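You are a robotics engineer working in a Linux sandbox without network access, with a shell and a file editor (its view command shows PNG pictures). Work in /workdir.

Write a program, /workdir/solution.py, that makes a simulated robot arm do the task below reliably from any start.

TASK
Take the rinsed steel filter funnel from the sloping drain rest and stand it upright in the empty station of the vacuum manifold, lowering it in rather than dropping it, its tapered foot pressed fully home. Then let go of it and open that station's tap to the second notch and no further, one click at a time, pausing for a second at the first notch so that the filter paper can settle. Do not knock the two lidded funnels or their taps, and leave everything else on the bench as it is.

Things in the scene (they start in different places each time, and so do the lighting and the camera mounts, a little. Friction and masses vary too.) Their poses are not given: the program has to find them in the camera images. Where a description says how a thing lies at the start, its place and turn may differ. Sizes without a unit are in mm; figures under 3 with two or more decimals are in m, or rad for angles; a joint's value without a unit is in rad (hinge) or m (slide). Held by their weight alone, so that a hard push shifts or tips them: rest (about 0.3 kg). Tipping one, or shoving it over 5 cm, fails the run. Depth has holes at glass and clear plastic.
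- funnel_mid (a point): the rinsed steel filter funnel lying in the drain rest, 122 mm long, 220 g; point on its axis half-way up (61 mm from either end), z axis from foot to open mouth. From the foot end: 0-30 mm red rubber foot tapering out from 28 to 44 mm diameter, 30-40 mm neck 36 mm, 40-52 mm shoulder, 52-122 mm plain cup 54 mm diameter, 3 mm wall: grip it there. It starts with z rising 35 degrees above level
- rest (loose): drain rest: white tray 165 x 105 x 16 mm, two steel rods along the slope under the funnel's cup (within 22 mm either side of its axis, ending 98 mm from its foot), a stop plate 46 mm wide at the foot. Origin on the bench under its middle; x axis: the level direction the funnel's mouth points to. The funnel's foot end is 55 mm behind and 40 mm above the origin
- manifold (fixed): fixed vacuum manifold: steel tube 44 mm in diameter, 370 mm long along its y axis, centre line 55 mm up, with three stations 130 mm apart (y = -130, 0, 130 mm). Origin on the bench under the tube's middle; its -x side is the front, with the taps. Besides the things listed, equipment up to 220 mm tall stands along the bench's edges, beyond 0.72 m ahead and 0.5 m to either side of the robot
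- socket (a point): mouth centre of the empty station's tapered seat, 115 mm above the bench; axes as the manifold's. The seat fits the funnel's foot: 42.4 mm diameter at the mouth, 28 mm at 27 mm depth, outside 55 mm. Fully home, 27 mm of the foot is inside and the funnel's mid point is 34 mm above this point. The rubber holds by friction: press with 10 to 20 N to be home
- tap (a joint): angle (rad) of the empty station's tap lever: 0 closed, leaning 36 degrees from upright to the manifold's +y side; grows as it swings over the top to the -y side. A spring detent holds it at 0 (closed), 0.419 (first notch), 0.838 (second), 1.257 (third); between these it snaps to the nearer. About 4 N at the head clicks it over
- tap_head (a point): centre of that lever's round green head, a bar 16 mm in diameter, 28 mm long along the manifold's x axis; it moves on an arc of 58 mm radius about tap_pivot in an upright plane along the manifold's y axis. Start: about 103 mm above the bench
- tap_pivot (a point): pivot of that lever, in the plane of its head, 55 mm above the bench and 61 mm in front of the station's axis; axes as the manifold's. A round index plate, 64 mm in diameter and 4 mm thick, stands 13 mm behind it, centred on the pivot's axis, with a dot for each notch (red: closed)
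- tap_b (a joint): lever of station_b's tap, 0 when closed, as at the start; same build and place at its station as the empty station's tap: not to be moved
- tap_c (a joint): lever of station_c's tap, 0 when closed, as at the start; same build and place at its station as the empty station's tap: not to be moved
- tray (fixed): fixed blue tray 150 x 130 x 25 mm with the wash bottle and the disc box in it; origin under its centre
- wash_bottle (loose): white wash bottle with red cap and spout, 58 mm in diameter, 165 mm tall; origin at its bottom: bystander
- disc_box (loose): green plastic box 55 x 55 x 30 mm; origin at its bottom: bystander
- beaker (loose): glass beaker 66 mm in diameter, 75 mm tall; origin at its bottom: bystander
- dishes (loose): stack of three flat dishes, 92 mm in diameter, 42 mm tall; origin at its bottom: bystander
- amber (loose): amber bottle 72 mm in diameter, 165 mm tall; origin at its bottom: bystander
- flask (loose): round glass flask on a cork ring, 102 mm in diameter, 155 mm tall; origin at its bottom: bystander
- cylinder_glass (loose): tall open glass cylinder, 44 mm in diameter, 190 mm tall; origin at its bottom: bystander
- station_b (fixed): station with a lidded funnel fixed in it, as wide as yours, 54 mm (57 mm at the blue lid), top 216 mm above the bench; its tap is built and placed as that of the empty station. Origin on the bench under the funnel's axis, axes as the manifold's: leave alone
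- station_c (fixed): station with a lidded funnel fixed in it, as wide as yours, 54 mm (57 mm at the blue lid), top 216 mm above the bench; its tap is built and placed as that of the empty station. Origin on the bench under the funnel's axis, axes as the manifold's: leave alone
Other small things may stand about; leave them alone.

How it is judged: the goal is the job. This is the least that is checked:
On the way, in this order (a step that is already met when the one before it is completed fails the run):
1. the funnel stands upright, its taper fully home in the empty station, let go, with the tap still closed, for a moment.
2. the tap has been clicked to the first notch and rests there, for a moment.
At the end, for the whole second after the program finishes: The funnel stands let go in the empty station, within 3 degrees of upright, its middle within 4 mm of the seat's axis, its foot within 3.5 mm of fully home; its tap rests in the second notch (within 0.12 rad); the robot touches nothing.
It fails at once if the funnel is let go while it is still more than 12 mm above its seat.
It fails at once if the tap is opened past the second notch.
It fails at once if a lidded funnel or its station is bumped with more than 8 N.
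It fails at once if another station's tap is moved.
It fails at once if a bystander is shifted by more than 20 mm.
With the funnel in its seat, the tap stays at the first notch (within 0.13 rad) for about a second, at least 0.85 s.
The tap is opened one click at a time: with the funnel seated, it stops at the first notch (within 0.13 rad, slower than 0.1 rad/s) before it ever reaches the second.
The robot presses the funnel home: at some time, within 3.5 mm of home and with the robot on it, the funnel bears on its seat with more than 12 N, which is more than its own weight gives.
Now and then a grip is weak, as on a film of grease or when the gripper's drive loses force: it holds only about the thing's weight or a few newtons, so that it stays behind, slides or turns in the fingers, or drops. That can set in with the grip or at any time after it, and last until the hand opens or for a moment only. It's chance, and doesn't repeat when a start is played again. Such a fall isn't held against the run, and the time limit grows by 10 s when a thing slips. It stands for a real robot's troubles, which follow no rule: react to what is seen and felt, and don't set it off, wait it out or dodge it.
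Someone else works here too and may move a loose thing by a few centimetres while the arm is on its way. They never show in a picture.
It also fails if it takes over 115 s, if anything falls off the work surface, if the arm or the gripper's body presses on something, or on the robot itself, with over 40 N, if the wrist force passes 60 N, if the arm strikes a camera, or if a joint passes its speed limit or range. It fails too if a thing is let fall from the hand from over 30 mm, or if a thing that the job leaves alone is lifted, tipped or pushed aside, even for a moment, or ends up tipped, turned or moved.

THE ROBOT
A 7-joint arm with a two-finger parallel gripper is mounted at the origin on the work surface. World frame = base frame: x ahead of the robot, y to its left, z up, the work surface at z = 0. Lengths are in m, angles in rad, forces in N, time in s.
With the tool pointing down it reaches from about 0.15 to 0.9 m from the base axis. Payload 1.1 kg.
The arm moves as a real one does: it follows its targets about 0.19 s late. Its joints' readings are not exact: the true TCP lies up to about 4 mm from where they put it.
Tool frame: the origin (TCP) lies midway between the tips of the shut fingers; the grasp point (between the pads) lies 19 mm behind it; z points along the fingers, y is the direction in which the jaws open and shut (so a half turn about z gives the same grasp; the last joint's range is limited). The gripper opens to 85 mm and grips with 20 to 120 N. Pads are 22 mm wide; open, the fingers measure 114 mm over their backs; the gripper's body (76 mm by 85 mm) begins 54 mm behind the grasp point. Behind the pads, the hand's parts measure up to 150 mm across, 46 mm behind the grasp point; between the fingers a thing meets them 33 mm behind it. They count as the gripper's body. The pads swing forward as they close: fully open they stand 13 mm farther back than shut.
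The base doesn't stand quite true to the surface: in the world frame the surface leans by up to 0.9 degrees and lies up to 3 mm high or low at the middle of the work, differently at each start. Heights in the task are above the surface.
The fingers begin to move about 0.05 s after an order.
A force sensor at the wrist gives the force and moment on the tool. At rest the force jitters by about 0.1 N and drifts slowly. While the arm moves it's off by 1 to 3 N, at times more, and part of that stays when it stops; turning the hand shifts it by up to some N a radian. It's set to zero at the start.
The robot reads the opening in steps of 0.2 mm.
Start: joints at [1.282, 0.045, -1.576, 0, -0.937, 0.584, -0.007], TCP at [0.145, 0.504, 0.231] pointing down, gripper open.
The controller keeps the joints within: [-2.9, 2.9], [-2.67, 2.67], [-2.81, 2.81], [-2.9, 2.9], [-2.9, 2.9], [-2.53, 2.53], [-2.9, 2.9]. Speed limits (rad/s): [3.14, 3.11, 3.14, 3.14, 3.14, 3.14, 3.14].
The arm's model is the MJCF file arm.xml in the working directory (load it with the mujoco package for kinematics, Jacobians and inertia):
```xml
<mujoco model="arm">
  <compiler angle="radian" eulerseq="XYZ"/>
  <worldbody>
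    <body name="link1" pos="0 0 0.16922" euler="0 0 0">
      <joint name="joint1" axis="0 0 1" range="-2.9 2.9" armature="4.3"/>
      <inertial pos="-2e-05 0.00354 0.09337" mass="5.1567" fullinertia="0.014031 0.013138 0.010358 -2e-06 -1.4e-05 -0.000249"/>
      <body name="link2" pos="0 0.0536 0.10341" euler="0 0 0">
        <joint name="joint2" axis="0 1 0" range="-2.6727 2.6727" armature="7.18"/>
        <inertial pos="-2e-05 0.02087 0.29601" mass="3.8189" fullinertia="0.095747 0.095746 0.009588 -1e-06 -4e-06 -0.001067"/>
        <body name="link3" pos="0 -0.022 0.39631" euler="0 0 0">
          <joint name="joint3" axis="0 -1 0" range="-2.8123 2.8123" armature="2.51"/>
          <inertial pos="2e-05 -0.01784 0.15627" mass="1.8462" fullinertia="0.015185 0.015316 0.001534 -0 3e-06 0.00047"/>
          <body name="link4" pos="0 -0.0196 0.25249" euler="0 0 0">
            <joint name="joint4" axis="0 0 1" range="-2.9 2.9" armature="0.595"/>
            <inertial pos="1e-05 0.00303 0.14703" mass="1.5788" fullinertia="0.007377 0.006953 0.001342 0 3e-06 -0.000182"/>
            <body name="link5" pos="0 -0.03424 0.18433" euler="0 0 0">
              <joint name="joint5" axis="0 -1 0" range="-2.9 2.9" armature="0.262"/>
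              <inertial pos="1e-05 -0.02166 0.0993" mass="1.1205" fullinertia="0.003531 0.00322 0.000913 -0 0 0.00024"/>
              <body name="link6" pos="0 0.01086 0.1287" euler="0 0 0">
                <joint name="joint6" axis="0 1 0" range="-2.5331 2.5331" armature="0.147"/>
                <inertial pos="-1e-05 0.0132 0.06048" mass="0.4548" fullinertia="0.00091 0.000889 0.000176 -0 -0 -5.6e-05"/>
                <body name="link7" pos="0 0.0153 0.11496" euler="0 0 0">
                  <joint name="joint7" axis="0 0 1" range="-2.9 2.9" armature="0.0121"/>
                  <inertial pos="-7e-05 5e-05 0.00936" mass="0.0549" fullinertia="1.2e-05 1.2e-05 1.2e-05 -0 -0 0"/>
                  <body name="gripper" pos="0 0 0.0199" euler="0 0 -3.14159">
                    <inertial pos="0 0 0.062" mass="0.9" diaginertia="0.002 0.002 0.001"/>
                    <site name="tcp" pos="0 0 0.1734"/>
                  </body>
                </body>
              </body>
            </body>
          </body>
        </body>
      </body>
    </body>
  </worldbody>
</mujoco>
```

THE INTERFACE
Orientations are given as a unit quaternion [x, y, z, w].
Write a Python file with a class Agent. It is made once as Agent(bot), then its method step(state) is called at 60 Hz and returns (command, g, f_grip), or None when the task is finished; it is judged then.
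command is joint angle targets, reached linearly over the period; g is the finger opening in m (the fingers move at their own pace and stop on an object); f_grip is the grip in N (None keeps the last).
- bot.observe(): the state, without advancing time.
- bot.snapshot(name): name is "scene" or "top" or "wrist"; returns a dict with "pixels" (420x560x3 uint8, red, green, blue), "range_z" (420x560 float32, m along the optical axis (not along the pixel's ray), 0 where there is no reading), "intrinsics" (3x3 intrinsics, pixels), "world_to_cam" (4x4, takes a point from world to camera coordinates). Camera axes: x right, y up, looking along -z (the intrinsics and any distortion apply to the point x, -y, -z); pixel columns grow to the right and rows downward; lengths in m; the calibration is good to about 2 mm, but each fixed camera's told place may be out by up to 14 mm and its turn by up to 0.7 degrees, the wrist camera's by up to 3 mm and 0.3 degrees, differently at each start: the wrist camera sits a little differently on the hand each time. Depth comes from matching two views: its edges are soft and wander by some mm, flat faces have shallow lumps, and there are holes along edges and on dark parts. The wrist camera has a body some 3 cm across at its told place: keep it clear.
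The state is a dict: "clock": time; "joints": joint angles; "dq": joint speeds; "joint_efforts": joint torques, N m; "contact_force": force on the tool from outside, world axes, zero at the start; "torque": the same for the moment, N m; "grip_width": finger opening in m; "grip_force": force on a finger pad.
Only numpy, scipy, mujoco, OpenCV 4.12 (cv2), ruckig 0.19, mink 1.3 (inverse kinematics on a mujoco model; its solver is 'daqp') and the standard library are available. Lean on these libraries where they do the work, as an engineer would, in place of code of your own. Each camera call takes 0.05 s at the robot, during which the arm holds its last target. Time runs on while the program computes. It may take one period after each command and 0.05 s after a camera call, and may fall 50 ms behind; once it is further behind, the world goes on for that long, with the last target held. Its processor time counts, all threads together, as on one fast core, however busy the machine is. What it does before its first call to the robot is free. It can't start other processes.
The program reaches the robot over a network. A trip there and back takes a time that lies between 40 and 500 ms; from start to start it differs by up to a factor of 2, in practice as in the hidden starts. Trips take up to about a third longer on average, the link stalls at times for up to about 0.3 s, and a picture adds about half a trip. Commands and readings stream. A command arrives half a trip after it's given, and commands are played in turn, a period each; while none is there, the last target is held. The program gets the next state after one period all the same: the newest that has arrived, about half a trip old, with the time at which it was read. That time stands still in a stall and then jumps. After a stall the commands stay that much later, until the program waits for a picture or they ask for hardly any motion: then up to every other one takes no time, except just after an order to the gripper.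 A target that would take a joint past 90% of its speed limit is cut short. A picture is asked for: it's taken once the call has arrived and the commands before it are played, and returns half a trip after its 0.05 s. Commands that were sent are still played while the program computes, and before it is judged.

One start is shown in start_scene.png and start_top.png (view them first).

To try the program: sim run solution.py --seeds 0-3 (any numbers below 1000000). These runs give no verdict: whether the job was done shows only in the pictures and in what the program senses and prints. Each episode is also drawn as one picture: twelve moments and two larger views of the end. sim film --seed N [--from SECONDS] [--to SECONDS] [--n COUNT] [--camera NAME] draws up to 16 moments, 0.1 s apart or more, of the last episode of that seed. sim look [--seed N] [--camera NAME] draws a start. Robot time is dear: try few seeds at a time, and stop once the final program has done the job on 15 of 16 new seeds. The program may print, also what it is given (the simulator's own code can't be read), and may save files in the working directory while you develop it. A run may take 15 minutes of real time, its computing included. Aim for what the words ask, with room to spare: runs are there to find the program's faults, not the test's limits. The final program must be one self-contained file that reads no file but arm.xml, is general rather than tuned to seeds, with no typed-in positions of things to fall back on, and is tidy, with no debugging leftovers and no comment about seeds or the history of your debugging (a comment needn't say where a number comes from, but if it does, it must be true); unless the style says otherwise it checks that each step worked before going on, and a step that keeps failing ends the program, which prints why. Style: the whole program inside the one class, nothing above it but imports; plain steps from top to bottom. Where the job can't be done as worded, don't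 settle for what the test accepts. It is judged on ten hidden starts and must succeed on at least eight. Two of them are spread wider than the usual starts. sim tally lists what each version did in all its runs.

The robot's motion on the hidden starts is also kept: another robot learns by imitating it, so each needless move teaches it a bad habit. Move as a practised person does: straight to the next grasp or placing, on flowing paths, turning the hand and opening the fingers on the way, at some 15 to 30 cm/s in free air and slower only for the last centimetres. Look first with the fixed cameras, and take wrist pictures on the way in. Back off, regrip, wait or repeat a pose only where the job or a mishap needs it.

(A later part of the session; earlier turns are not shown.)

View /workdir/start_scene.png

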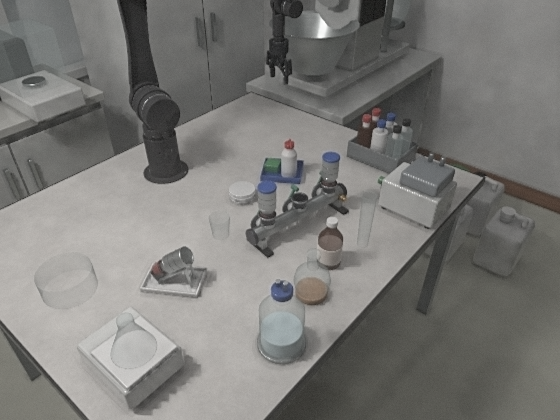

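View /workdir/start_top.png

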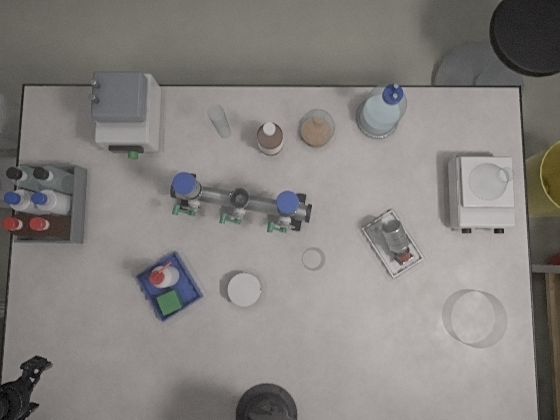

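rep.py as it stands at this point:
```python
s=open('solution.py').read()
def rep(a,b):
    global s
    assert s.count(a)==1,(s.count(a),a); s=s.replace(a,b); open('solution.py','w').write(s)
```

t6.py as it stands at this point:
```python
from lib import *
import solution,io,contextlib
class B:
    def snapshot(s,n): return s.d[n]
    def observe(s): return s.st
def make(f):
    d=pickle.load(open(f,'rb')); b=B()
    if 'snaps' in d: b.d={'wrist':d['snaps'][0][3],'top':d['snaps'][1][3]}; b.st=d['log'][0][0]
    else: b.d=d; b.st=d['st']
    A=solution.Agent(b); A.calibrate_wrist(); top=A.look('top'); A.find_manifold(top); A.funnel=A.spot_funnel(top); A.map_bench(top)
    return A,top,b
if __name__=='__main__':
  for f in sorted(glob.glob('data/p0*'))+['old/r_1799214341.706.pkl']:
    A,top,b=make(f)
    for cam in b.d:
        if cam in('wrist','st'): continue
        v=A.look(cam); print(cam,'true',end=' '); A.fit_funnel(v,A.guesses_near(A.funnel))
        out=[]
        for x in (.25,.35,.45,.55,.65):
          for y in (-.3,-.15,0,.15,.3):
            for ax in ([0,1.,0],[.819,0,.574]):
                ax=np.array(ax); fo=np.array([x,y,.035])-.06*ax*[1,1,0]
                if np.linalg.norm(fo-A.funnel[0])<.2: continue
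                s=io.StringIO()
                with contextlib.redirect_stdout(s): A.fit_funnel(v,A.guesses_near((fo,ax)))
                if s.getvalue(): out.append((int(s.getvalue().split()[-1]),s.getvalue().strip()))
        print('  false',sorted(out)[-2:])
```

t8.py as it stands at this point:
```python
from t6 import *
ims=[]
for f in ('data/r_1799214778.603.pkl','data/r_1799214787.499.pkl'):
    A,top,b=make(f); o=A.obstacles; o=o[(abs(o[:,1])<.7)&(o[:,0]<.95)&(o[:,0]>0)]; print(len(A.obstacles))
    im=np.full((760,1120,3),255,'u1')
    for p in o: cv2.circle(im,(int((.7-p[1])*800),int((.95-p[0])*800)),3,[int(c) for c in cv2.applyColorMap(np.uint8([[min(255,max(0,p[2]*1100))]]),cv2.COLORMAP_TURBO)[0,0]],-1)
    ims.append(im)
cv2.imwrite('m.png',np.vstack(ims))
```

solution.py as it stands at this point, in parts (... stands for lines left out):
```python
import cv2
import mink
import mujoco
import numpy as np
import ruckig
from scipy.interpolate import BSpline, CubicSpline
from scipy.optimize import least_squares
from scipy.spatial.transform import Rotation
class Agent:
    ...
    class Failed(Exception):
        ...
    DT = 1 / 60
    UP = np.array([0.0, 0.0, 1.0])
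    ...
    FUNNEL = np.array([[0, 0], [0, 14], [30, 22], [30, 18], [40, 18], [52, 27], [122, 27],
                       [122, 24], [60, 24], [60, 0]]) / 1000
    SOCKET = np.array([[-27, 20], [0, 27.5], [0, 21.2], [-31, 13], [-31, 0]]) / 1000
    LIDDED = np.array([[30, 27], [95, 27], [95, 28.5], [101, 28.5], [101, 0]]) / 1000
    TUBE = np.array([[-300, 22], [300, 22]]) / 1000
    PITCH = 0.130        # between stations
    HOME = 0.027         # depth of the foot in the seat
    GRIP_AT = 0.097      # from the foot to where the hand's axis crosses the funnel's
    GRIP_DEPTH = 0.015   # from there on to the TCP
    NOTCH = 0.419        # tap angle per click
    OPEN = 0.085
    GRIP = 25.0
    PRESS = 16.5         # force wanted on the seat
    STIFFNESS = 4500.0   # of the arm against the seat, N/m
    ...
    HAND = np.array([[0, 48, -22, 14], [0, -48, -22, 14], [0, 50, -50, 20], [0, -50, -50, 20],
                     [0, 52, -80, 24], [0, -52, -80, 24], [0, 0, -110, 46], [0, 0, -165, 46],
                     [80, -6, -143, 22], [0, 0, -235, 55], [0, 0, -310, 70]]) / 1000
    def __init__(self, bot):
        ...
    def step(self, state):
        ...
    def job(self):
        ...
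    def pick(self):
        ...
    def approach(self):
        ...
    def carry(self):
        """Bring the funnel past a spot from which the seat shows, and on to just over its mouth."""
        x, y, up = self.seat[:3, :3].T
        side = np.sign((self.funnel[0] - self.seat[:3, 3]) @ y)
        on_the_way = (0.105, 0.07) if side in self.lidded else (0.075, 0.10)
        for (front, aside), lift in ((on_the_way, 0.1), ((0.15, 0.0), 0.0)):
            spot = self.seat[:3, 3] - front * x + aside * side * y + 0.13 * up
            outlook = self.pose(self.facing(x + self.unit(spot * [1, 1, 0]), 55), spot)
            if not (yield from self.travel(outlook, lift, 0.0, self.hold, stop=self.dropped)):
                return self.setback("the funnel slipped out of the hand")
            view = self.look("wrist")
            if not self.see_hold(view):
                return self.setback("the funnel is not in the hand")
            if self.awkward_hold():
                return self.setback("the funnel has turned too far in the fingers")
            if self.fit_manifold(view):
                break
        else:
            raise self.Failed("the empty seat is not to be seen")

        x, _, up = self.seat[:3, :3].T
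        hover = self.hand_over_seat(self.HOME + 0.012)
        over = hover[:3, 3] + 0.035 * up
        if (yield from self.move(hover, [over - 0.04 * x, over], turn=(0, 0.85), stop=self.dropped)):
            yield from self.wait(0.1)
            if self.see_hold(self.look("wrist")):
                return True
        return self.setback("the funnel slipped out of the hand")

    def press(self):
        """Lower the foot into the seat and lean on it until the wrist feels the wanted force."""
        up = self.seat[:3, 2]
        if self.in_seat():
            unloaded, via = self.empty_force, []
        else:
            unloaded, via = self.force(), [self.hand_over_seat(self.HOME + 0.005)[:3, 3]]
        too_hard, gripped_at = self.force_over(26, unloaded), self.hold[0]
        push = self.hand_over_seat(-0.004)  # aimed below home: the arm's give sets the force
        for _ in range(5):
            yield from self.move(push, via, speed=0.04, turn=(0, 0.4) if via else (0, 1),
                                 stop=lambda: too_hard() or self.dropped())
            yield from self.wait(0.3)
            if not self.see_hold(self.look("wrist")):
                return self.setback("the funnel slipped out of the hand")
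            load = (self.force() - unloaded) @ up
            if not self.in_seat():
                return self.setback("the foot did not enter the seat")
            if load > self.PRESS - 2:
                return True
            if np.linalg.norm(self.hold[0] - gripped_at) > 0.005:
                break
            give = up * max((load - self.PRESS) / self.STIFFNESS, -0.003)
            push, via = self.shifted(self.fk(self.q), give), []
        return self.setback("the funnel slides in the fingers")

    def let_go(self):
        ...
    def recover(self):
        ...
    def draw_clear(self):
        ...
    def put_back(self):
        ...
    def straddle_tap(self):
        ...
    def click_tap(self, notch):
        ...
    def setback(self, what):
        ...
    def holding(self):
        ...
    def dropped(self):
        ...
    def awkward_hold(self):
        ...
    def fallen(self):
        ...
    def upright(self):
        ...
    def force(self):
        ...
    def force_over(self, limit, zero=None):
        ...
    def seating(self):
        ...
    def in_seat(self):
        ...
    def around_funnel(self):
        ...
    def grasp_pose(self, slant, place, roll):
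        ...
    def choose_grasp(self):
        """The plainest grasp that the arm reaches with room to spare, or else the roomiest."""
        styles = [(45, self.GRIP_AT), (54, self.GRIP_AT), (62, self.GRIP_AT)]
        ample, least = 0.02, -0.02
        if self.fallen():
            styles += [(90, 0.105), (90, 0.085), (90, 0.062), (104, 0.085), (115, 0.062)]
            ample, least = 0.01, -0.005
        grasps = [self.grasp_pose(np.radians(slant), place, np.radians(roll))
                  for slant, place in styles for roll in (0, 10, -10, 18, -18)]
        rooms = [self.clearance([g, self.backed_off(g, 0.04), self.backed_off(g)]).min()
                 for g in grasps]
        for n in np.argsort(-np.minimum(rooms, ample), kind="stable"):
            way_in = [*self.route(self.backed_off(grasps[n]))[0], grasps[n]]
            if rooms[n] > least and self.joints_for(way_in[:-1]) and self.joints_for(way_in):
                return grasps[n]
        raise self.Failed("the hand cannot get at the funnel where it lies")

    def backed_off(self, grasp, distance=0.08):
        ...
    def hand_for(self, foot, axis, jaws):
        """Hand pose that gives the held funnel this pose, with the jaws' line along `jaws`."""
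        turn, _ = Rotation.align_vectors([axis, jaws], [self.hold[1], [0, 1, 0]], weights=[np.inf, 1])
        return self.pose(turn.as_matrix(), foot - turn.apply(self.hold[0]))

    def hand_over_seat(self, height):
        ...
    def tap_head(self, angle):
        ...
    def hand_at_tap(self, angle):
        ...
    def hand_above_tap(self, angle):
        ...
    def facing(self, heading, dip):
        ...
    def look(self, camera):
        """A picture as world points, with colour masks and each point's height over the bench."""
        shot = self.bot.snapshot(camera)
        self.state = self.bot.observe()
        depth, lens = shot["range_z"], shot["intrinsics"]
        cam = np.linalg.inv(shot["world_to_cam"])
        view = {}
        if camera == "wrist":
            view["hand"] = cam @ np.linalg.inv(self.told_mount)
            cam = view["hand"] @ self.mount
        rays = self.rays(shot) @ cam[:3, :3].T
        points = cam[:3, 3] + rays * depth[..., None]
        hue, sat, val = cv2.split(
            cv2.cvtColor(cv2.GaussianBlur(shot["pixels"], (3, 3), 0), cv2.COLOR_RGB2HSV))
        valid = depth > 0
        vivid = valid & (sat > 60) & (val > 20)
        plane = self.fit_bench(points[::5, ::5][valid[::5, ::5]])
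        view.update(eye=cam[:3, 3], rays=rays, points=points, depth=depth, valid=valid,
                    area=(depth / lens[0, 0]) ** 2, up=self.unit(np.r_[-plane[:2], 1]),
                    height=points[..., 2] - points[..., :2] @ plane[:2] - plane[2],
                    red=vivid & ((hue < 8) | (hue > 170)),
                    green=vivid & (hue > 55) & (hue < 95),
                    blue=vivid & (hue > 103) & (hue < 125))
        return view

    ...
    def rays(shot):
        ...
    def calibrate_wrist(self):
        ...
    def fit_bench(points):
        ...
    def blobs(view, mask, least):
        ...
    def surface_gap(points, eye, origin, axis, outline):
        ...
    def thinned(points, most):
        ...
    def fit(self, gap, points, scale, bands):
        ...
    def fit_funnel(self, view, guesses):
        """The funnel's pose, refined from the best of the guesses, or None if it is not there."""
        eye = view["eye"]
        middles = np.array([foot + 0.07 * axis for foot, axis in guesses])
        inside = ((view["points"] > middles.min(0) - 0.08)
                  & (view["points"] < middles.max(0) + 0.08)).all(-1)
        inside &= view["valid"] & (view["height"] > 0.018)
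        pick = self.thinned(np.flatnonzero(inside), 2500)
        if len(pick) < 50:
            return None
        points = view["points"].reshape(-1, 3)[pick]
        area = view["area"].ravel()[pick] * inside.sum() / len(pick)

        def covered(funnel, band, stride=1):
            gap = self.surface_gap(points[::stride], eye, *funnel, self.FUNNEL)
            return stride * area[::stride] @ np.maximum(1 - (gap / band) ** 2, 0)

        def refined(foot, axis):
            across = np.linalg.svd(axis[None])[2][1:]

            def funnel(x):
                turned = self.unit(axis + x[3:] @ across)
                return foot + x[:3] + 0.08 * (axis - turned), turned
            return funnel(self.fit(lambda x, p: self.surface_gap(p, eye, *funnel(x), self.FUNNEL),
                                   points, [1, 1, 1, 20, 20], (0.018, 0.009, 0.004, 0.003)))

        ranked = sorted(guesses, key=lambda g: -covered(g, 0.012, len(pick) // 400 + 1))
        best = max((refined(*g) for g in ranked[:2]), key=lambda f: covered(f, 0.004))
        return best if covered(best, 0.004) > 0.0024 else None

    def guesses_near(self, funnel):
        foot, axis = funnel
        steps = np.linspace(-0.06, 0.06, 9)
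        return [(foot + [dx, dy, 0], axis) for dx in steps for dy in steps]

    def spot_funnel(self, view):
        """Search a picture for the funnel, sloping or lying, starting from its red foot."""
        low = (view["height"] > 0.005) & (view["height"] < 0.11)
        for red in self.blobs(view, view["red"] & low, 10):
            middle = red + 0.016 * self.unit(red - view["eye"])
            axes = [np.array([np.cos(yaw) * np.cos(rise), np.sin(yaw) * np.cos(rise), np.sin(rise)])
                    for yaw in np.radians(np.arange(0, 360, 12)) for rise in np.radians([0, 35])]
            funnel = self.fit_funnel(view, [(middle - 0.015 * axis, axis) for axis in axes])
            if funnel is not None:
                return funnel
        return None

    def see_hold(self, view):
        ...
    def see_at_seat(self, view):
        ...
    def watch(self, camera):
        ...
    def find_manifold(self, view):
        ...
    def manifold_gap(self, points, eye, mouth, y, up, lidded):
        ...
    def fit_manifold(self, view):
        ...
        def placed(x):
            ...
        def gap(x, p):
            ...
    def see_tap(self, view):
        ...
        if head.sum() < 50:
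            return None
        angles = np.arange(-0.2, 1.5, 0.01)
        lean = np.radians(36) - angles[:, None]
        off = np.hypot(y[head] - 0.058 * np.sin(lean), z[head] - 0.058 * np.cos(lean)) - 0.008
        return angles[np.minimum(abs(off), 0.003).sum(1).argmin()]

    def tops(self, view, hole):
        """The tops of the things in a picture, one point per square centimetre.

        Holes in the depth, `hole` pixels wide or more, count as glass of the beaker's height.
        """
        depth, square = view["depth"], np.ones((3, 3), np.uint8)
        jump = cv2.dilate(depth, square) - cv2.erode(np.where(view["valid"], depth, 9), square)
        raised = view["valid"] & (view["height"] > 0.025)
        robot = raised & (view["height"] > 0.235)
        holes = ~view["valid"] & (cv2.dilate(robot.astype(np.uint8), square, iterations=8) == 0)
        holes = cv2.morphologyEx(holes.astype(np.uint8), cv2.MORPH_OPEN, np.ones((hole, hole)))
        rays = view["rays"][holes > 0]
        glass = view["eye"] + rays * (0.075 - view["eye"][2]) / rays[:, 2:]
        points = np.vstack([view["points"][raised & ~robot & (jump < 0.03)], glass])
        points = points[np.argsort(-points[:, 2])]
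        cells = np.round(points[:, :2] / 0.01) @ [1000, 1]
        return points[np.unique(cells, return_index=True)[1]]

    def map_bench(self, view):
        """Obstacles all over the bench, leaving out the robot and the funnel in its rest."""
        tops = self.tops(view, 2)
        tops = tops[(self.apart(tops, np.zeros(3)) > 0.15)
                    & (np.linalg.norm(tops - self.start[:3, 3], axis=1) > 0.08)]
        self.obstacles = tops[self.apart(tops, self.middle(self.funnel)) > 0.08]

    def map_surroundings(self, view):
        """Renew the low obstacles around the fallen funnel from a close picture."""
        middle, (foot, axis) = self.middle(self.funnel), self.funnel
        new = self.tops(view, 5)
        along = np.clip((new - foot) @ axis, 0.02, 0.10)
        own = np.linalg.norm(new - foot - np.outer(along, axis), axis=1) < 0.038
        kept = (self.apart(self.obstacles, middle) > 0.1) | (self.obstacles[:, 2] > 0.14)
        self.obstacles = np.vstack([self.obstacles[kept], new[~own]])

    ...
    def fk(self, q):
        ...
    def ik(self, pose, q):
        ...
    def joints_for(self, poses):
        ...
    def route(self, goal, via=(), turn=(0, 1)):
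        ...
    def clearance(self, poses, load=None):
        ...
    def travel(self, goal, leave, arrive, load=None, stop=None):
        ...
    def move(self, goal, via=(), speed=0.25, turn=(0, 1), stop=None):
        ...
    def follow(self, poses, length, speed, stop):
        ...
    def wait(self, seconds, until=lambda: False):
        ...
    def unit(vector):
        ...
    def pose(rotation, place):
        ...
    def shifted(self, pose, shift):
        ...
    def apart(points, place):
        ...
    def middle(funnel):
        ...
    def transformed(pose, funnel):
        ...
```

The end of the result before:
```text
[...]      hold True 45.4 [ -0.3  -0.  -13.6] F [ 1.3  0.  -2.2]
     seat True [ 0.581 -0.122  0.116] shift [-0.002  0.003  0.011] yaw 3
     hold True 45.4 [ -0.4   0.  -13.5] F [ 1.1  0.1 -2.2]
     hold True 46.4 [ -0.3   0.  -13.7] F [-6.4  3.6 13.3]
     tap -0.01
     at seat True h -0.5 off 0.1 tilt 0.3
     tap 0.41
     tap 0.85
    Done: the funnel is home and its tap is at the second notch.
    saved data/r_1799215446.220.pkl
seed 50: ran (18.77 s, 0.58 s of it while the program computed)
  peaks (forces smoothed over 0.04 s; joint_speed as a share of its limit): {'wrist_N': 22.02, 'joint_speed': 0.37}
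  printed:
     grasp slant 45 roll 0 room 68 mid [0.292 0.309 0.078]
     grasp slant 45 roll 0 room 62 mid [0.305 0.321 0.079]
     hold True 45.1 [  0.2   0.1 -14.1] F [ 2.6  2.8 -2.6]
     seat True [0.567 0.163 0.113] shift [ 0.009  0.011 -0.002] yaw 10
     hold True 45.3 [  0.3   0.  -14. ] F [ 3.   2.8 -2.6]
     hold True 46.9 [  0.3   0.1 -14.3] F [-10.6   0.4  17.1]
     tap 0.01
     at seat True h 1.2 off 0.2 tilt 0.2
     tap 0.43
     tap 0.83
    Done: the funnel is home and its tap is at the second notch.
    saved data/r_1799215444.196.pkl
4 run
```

```bash
cd /workdir; python - <<'E'
import rep as R,re
from rep import rep
def cut(a,b): return R.s[R.s.index(a):R.s.index(b)]
rep("ample, least = 0.02, -0.02","ample, least = 0.02, -np.inf")
rep("self.hand_over_seat(-0.004)  #","self.hand_over_seat(-0.0037)  #")
rep(cut("    def tops(self","        depth, square"),'''    def tops(self, view, glass):
        """The tops of the things in a picture, one point per square centimetre.

        Glass gives no depth. `glass` lists how tall to take holes of at least so many pixels across.
        """
''')
rep(cut("        holes = cv2.morphologyEx","        points = points[np.argsort"),'''        points = view["points"][raised & ~robot & (jump < 0.03)]
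        for across, tall in glass:
            brush = np.ones((across, across), np.uint8)
            rays = view["rays"][cv2.morphologyEx(holes.astype(np.uint8), cv2.MORPH_OPEN, brush) > 0]
            places = view["eye"] + rays * (0.075 - view["eye"][2]) / rays[:, 2:]
            points = np.vstack([points, places + (tall - 0.075) * self.UP])
''')
rep("self.tops(view, 2)","self.tops(view, glass=[(2, 0.075), (12, 0.19)])")
rep("self.tops(view, 5)","self.tops(view, glass=[(5, 0.075)])")
rep("Glass gives no depth. `glass` lists how tall to take holes of at least so many pixels across.","Glass leaves holes in the depth: `glass` gives (least width in pixels, height to assume).")
rep('''        if (yield from self.move(hover, [over - 0.04 * x, over], turn=(0, 0.85), stop=self.dropped)):''','''        via = [over - 0.04 * x, over]
        if (yield from self.move(hover, via, turn=(0, 0.85), stop=self.dropped)):''')
rep('''        turn, _ = Rotation.align_vectors([axis, jaws], [self.hold[1], [0, 1, 0]], weights=[np.inf, 1])''','''        in_hand = [self.hold[1], [0, 1, 0]]
        turn, _ = Rotation.align_vectors([axis, jaws], in_hand, weights=[np.inf, 1])''')
E
cat > t8.py <<'E'
from t6 import *
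from scipy.spatial.transform import Rotation as Ro
import time
ims=[]; rng=np.random.default_rng(0)
for f in sorted(glob.glob('data/r_*')):
    A,top,b=make(f); o=A.obstacles; o=o[(abs(o[:,1])<.7)&(o[:,0]<.95)&(o[:,0]>0)]
    im=np.full((475,700,3),255,'u1')
    for p in o: cv2.circle(im,(int((.7-p[1])*500),int((.95-p[0])*500)),2,[int(c) for c in cv2.applyColorMap(np.uint8([[min(255,max(0,p[2]*1100))]]),cv2.COLORMAP_TURBO)[0,0]],-1)
    ims.append(im)
    d=pickle.load(open(f,'rb')); b.d['wrist']=d['snaps'][2][3]; v=A.look('wrist'); true=A.fit_funnel(v,A.guesses_near(A.funnel)); e=[]
    for k in range(15):
        ax=Ro.from_euler('z',rng.uniform(-25,25),degrees=True).apply(true[1]); mid=A.middle(true)+np.r_[rng.uniform(-.06,.06,2),rng.uniform(-.018,.018)]
        r=A.fit_funnel(v,A.guesses_near((mid-.061*ax,ax))); e.append(None if r is None else round(float(np.linalg.norm(r[0]-true[0])*1e3),1))
    print(e)
    L=d['log']; t=np.array([s['clock'] for s,_,_ in L]); g=np.array([s['grip_force'] if s['grip_width']<.03 else 0 for s,_,_ in L])>.3
    tt=t[g]; print('tap contact gaps',np.diff(tt).max().round(2),'max cpu',max(c for _,_,c in L).__round__(3))
cv2.imwrite('m.png',np.vstack([np.hstack(ims[:2]),np.hstack(ims[2:])]))
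E
python t8.py
cat > t9.py <<'E'
from t6 import *
from scipy.spatial.transform import Rotation as Ro
A,top,b=make(sorted(glob.glob('data/p0*'))[0]); A.obstacles=A.obstacles[:0]; q0=A.q.copy(); rng=np.random.default_rng(1); res=[]
for k in range(80):
    A.q=q0; A.opening=A.OPEN; mx=rng.uniform(.42,.72); my=rng.uniform(-.3,.3); yaw=rng.uniform(-25,25)
    A.seat=A.pose(Ro.from_euler('z',yaw,degrees=True).as_matrix(),[mx,my,.115]); x,y,up=A.seat[:3,:3].T
    fy=rng.choice([-1,1])*rng.uniform(.2,.48); fx=rng.uniform(.25,.65); ax=Ro.from_euler('z',rng.uniform(-45,45),degrees=True).apply([.819,0,.574])
    A.funnel=(np.array([fx,fy,.075])-.061*ax,ax); Q=[]
    def run(g):
        for _ in g: Q.append(A.q)
    try:
        g=A.choose_grasp(); run(A.travel(A.backed_off(g),0,.05)); g=A.choose_grasp(); run(A.move(g)); A.hold=A.transformed(np.linalg.inv(g),A.funnel)
        spot=A.seat[:3,3]-.105*x+.07*np.sign(fy-my)*y+.13*up
        run(A.travel(A.pose(A.facing(x+A.unit(spot*[1,1,0]),55),spot),.1,0,A.hold)); run(A.move(A.hand_over_seat(.04))); run(A.move(A.hand_over_seat(0)))
        run(A.move(A.hand_above_tap(0),[A.fk(A.q)[:3,3]-.07*x+.02*up],turn=(.3,1))); run(A.move(A.hand_at_tap(0))); run(A.move(A.hand_at_tap(.84))); run(A.move(A.hand_above_tap(.84)))
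        Q=np.array(Q); dm=9
        for q in Q[::10]:
            fk(q); a,c=D.xpos[2],D.xpos[3]
            for p in D.xpos[5:8]:
                t=np.clip((p-a)@(c-a)/((c-a)@(c-a)),0,1); dm=min(dm,np.linalg.norm(p-a-t*(c-a)))
        res.append([mx,my,yaw,len(Q)/60,abs(np.diff(Q,axis=0)).max()*60,abs(np.diff(Q,2,axis=0)).max()*3600,Q[:,2].min(),abs(Q[:,3]).max(),dm])
    except A.Failed as e: print('X',e,np.round([mx,my,yaw,fx,fy],2))
res=np.array(res); print(res.min(0),res.max(0),sep='\n'); print(res[np.argsort(res[:,-1])[:8]].round(2))
E
python t9.py
```

View /workdir/m.png

```text
[0.6, 0.0, 0.0, 0.0, 0.0, 0.0, None, 0.0, 0.0, 0.0, 0.0, 0.0, 0.0, 0.0, 0.0]
tap contact gaps 1.47 max cpu 0.192
[0.3, None, None, 0.3, 0.3, 0.5, None, None, None, 0.4, None, None, 0.2, 0.4, 0.4]
tap contact gaps 1.43 max cpu 0.198
[0.2, 0.4, 0.6, 0.6, 0.1, 0.5, 0.3, 0.5, 0.3, 0.6, None, 0.2, None, 0.7, 0.3]
tap contact gaps 1.7 max cpu 0.203
[0.1, 23.3, 0.2, 0.1, 0.5, 0.6, 0.2, 0.4, 0.1, 0.5, 0.4, 0.4, 0.8, 0.1, 28.7]
tap contact gaps 1.47 max cpu 0.235
[  0.425   -0.2797 -24.7088   8.8      1.0052   7.0364  -2.6047   0.1072   0.2065]
[ 0.7175  0.2777 23.5845 13.2833  1.8176 20.1248 -1.8995  0.9022  0.4239]
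[[  0.43  -0.    23.58  11.07   1.32  10.03  -2.6    0.79   0.21]
 [  0.44   0.08  17.63  11.8    1.69  18.81  -2.59   0.43   0.22]
 [  0.46   0.    14.25   9.93   1.8   12.68  -2.58   0.65   0.23]
 [  0.43  -0.2  -15.41  11.13   1.74  16.6   -2.53   0.52   0.25]
 [  0.44  -0.17 -18.11  10.     1.81  18.98  -2.56   0.26   0.25]
 [  0.47  -0.13  -3.98  11.9    1.42  15.06  -2.51   0.63   0.25]
 [  0.47  -0.13   2.52  11.12   1.7   12.01  -2.5    0.76   0.26]
 [  0.44  -0.15  13.16  11.32   1.47   8.35  -2.47   0.85   0.26]]
```

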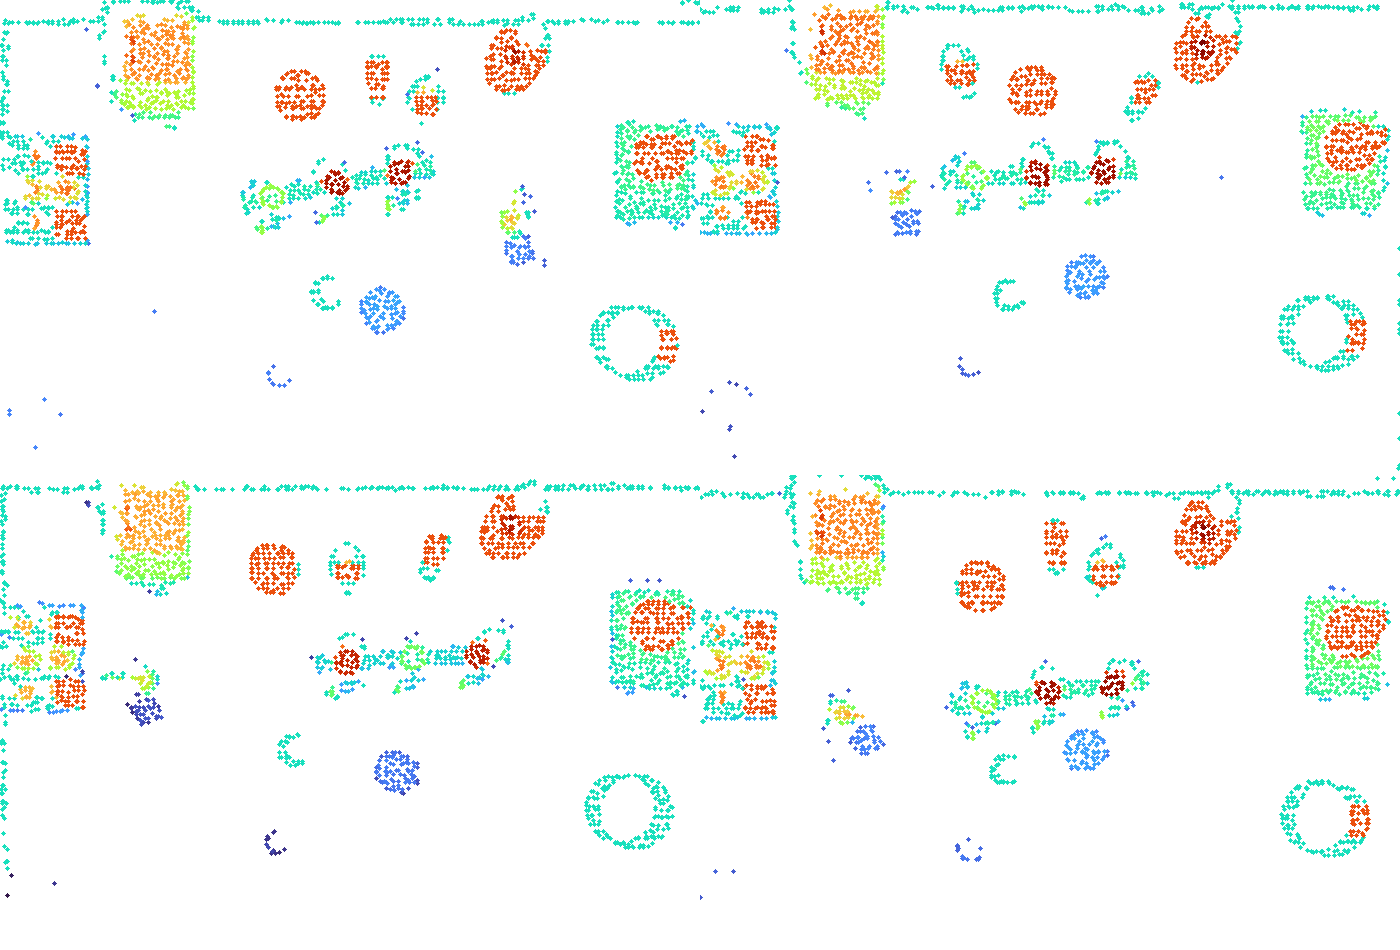

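```bash
cd /workdir; python - <<'E'
import rep as R,re
from rep import rep
def cut(a,b): return R.s[R.s.index(a):R.s.index(b)]
rep(cut("        best = max((refined","    def spot_funnel"),'''        fits = []
        for guess in ranked[:8]:
            funnel = refined(*guess)
            fits.append((covered(funnel, 0.004), funnel))
            most, best = max(fits, key=lambda fit: fit[0])
            if len(fits) > 1 and most > 0.0031:
                break
        return best if most > 0.0024 else None

    def guesses_near(self, funnel):
        """The funnel's pose, shifted and turned as it may be after a camera error or a nudge."""
        steps = np.linspace(-0.06, 0.06, 7)
        axes = Rotation.from_euler("z", [[0], [18], [-18]], degrees=True).apply(funnel[1])
        return [(self.middle(funnel) - 0.061 * axis + [dx, dy, 0], axis)
                for axis in axes for dx in steps for dy in steps]

''')
rep("covered(g, 0.012, len(pick) // 400 + 1)","covered(g, 0.015, len(pick) // 300 + 1)")
rep('''        def covered(funnel, band, stride=1):
''','''        def covered(funnel, band, stride=1):
            """The area of the picture, in square metres, that this pose accounts for."""
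''')
rep("(0.018, 0.009, 0.004, 0.003)","(0.025, 0.01, 0.004, 0.003)")
E
sed -i 's/range(15)/range(30)/' t8.py; time python t8.py | grep -v tap
```

```text
[0.3, 0.0, 0.0, 0.0, 0.0, 0.0, None, 0.0, 0.0, 0.0, 0.0, 0.0, 0.0, 0.0, 0.0, 0.6, 0.0, 0.0, 0.0, 0.0, 0.0, 0.0, 0.2, 0.0, 0.0, 0.2, 0.0, 0.0, 0.0, 0.0]
[0.3, 0.7, 0.4, 0.4, 0.3, 0.5, 0.3, 0.4, 0.5, 0.7, None, 0.1, None, 0.3, 0.5, 0.4, 0.7, 0.3, 0.4, 0.4, 0.5, 0.4, 0.4, 0.4, 0.2, 0.5, 0.4, 0.5, 0.5, None]
[0.4, None, 0.5, 0.4, 0.3, 0.3, 0.4, 0.3, 0.1, None, 0.3, 0.2, 0.3, 0.2, 0.3, 0.5, 0.5, 0.3, 0.4, 0.3, 0.2, 0.2, 0.4, 0.3, 0.3, 0.4, 0.2, 0.3, 0.4, 0.4]
[0.6, 0.4, 0.5, 0.6, 0.4, 0.6, 1.2, 0.5, 0.5, 1.0, 0.6, 1.2, 0.5, 0.4, 0.2, 0.2, 0.5, 1.1, 0.5, 1.0, 0.6, 0.7, 0.3, 0.3, 1.0, 0.5, 0.9, 1.2, 0.7, 1.1]

real	0m31.378s
user	0m32.455s
sys	0m0.220s
```

```bash
cd /workdir; python - <<'E'
import rep as R,re
from rep import rep
rep('''        view.update(eye=cam''','''        if camera == "top":  # the bench, at about zero, shows the error in this camera's height
            error = np.median(points[..., 2][valid & (abs(points[..., 2]) < 0.04)])
            points[..., 2] -= error
            cam[2, 3] -= error
            plane[2] -= error
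        view.update(eye=cam''')
E
sed -i 's/-.018,.018/-.009,.009/; s/    print(e)/    print(e, (A.middle(true)-A.middle(A.funnel)).round(3))/' t8.py; python t8.py | grep -v tap
cat > move.py <<'E'

_D=Agent
class Agent(_D):
    _m=True
    def approach(s):
        if s._m:
            s._m=False; a=np.random.default_rng(int(abs(s.seat[0,3])*1e5)).uniform(0,6.28); d=.045*np.array([np.cos(a),np.sin(a),0]); print('OFFSET',d.round(3))
            s.funnel=(s.funnel[0]+d,s.funnel[1])
        return (yield from super().approach())
E
cat solution.py devtail.py diag.py move.py > fm.py; mv data/r_* old; sim run fm.py --seeds 60-62 | grep -v drawn
```

```text
[0.6, 0.0, 0.0, 0.3, 0.0, 0.0, 0.0, 0.0, 0.4, 0.0, 0.0, 0.0, 0.0, 0.0, 0.0, 0.6, 0.0, 0.2, 0.0, 0.0, 0.0, 0.0, 0.0, 0.4, 0.0, 0.0, 0.0, 0.0, 0.0, 0.1] [0.012 0.012 0.004]
[0.6, 0.1, 0.8, 0.2, 0.9, 0.8, 0.8, 0.7, 0.5, 0.5, 0.3, 0.1, 0.3, 0.3, 0.6, 1.0, 0.2, 0.7, 0.3, 0.5, 0.1, 0.8, 0.3, 0.8, 0.6, 0.7, 0.8, 0.6, 0.8, 0.2] [-0.011 -0.013  0.006]
[0.1, 0.4, 0.1, 0.3, 0.6, 0.2, 0.7, 0.4, 0.6, 0.2, 0.4, 0.3, 0.2, 0.2, 0.6, 0.1, 0.4, 0.6, 0.2, 0.6, 0.3, 0.6, 0.5, 0.5, 0.4, 0.4, 0.3, 0.4, 0.3, 0.3] [-0.002  0.002  0.004]
[0.6, 0.7, 0.4, 0.6, 0.6, 0.6, 1.3, 0.4, 0.6, 1.0, 0.8, 1.0, 0.5, 0.4, 0.9, 0.2, 0.4, 1.2, 0.5, 1.2, 0.6, 0.6, 0.2, 0.2, 1.1, 0.8, 0.9, 0.3, 0.7, 1.1] [ 0.009 -0.011  0.01 ]
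seed 60: ran (18.54 s, 0.51 s of it while the program computed)
  peaks (forces smoothed over 0.04 s; joint_speed as a share of its limit): {'wrist_N': 17.71, 'joint_speed': 0.38}
  printed:
    OFFSET [-0.024  0.038  0.   ]
     grasp slant 45 roll 0 room 86 mid [0.364 0.394 0.072]
     grasp slant 45 roll 0 room 89 mid [0.377 0.355 0.075]
     hold True 44.9 [  0.2  -0.  -13.7] F [-2.  -1.5 -2.6]
     seat True [0.648 0.074 0.116] shift [-0.013  0.003 -0.001] yaw 11
     hold True 45.3 [  0.1  -0.  -13.7] F [-2.2 -0.4 -2.8]
     hold True 46.2 [  0.1  -0.2 -13.8] F [-12.4   3.3  12.9]
     tap 0.0
     at seat True h -0.2 off 0.3 tilt 0.2
     tap 0.41
     tap 0.83
    Done: the funnel is home and its tap is at the second notch.
    saved data/r_1799215646.536.pkl
seed 61: ran (21.48 s, 0.76 s of it while the program computed)
  peaks (forces smoothed over 0.04 s; joint_speed as a share of its limit): {'wrist_N': 17.63, 'joint_speed': 0.39}
  printed:
    OFFSET [0.017 0.042 0.   ]
     grasp slant 45 roll 0 room 85 mid [0.438 0.289 0.07 ]
     grasp slant 45 roll 0 room 86 mid [0.413 0.25  0.073]
     hold True 44.8 [  0.    0.1 -13.2] F [-1.5 -3.9 -1.4]
     seat True [0.627 0.112 0.111] shift [-0.003  0.001 -0.005] yaw 4
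     hold True 45.1 [  0.    0.1 -13.3] F [-2.5 -4.4 -1.6]
     hold True 45.8 [  0.    0.1 -13.3] F [-7.3 -5.2  9.4]
     hold True 46.3 [  0.1   0.1 -13.3] F [-11.9  -9.8  15.5]
     tap 0.0
     at seat True h -0.2 off 0.7 tilt 0.2
     tap 0.41
     tap 0.83
    Done: the funnel is home and its tap is at the second notch.
    saved data/r_1799215647.834.pkl
seed 62: ran (22.32 s, 0.65 s of it while the program computed)
  peaks (forces smoothed over 0.04 s; joint_speed as a share of its limit): {'wrist_N': 17.99, 'joint_speed': 0.46}
  printed:
    OFFSET [ 0.03  -0.033  0.   ]
     grasp slant 45 roll 0 room 60 mid [ 0.559 -0.269  0.072]
     grasp slant 45 roll 0 room 62 mid [ 0.541 -0.232  0.081]
     hold True 44.9 [  0.5  -0.  -13.5] F [ 1.5  2.6 -2.5]
     seat True [0.606 0.217 0.112] shift [0.013 0.006 0.002] yaw -6
     hold True 44.7 [  0.5   0.1 -13.5] F [ 2.4  2.6 -2.1]
     hold True 45.8 [  0.5  -0.  -13.6] F [-6.7  3.2 14.6]
     tap 0.01
     at seat True h 1.0 off 0.3 tilt 0.1
     tap 0.42
     tap 0.83
    Done: the funnel is home and its tap is at the second notch.
    saved data/r_1799215647.345.pkl
3 run
```

```bash
cd /workdir; mkf(){ (cat solution.py devtail.py diag.py; echo "WHERE,TICK,LAST,WIDTH=$2"; cat fault.py) > $1; }
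mv data/r_* old; mkf fe.py "'carry',22,22,0.0556"; mkf ff.py "'press',8,8,0.057"; sim run fe.py --seeds 63 | grep -v drawn; sim run ff.py --seeds 64 | grep -v drawn
```

```text
seed 63: ran (32.11 s, 1.28 s of it while the program computed)
  peaks (forces smoothed over 0.04 s; joint_speed as a share of its limit): {'wrist_N': 14.54, 'joint_speed': 0.52}
  printed:
     grasp slant 45 roll 0 room 70 mid [ 0.522 -0.36   0.073]
     grasp slant 45 roll 0 room 55 mid [ 0.533 -0.345  0.079]
    FAULT 7.9
     hold False 45.0 [ -0.  -0. -15.] F [-1.  -1.2  0.3]
    9.3 s: the funnel is not in the hand
     at seat False h -38.4 off 182.0 tilt 55.1
     grasp slant 45 roll 0 room 55 mid [ 0.532 -0.343  0.077]
     grasp slant 45 roll 0 room 56 mid [ 0.531 -0.344  0.079]
     hold True 45.0 [ -0.5  -0.  -13.3] F [-1.3 -0.5 -2.5]
     seat False [ 0.661 -0.215  0.109] shift [0. 0. 0.] yaw -0
     hold True 45.1 [ -0.4   0.  -13.4] F [-1.5 -1.3 -2.3]
     seat True [ 0.674 -0.204  0.116] shift [0.014 0.012 0.007] yaw -0
     hold True 44.9 [ -0.4  -0.  -13.4] F [-1.5 -1.3 -2.7]
     hold True 45.2 [ -0.4  -0.  -13.5] F [-4.2  3.3  9.1]
     hold True 45.6 [ -0.3  -0.  -13.4] F [-6.6  4.5 12.5]
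     tap -0.01
     at seat True h 0.2 off 0.4 tilt 0.3
     tap 0.41
     tap 0.84
    Done: the funnel is home and its tap is at the second notch.
    saved data/r_1799215725.973.pkl
1 run
seed 64: ran (27.47 s, 2.04 s of it while the program computed)
  peaks (forces smoothed over 0.04 s; joint_speed as a share of its limit): {'wrist_N': 55.89, 'joint_speed': 0.28}
  printed:
     grasp slant 45 roll 0 room 79 mid [0.516 0.331 0.069]
     grasp slant 45 roll 0 room 83 mid [0.508 0.322 0.072]
     hold True 42.1 [  1.8   0.  -13.2] F [-0.5  0.4 -3.3]
     seat True [ 0.674 -0.116  0.108] shift [-0.012 -0.01   0.   ] yaw -4
     hold True 42.2 [  1.8  -0.  -13.2] F [-0.7  0.7 -3.3]
    FAULT 9.8167
     hold True 58.9 [-14.8  -0.6   6.7] F [-15.1   7.1  51.1]
    11.4 s: the foot did not enter the seat
     hold True 38.8 [-17.1  -0.2  17.6] F [ 0.   0.7 -3.3]
     seat True [ 0.674 -0.116  0.108] shift [-0. -0.  0.] yaw -4
     hold True 38.0 [-16.8  -0.2  17.8] F [-0.1  0.6 -3.3]
     hold True 39.1 [-17.3  -0.4  17.3] F [-4.8  4.   8.9]
     hold True 40.1 [-17.4  -0.3  17.2] F [-6.7  4.4 11.7]
     tap 0.0
     at seat True h -0.1 off 0.5 tilt 0.3
     tap 0.41
     tap 0.83
    Done: the funnel is home and its tap is at the second notch.
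    saved data/r_1799215779.404.pkl
1 run
```

```bash
cd /workdir; cat > t10.py <<'E'
from t6 import *
f='data/r_1799215725.973.pkl'; A,top,b=make(f); d=pickle.load(open(f,'rb')); S=d['snaps']
print([(i,s[0],round(s[2]['clock'],1)) for i,s in enumerate(S)])
W=[s[3] for s in S if s[0]=='wrist']
cv2.imwrite('m.png',np.vstack([np.hstack([bgr(w) for w in W[i:i+4]]) for i in (1,5)]))
E
python t10.py
```

View /workdir/m.png

```text
[(0, 'wrist', 0.4), (1, 'top', 1.0), (2, 'wrist', 5.9), (3, 'wrist', 9.3), (4, 'wrist', 10.3), (5, 'wrist', 12.3), (6, 'wrist', 15.8), (7, 'wrist', 17.6), (8, 'wrist', 19.6), (9, 'wrist', 21.9), (10, 'wrist', 23.0), (11, 'wrist', 24.9), (12, 'wrist', 27.7), (13, 'wrist', 29.6)]
```

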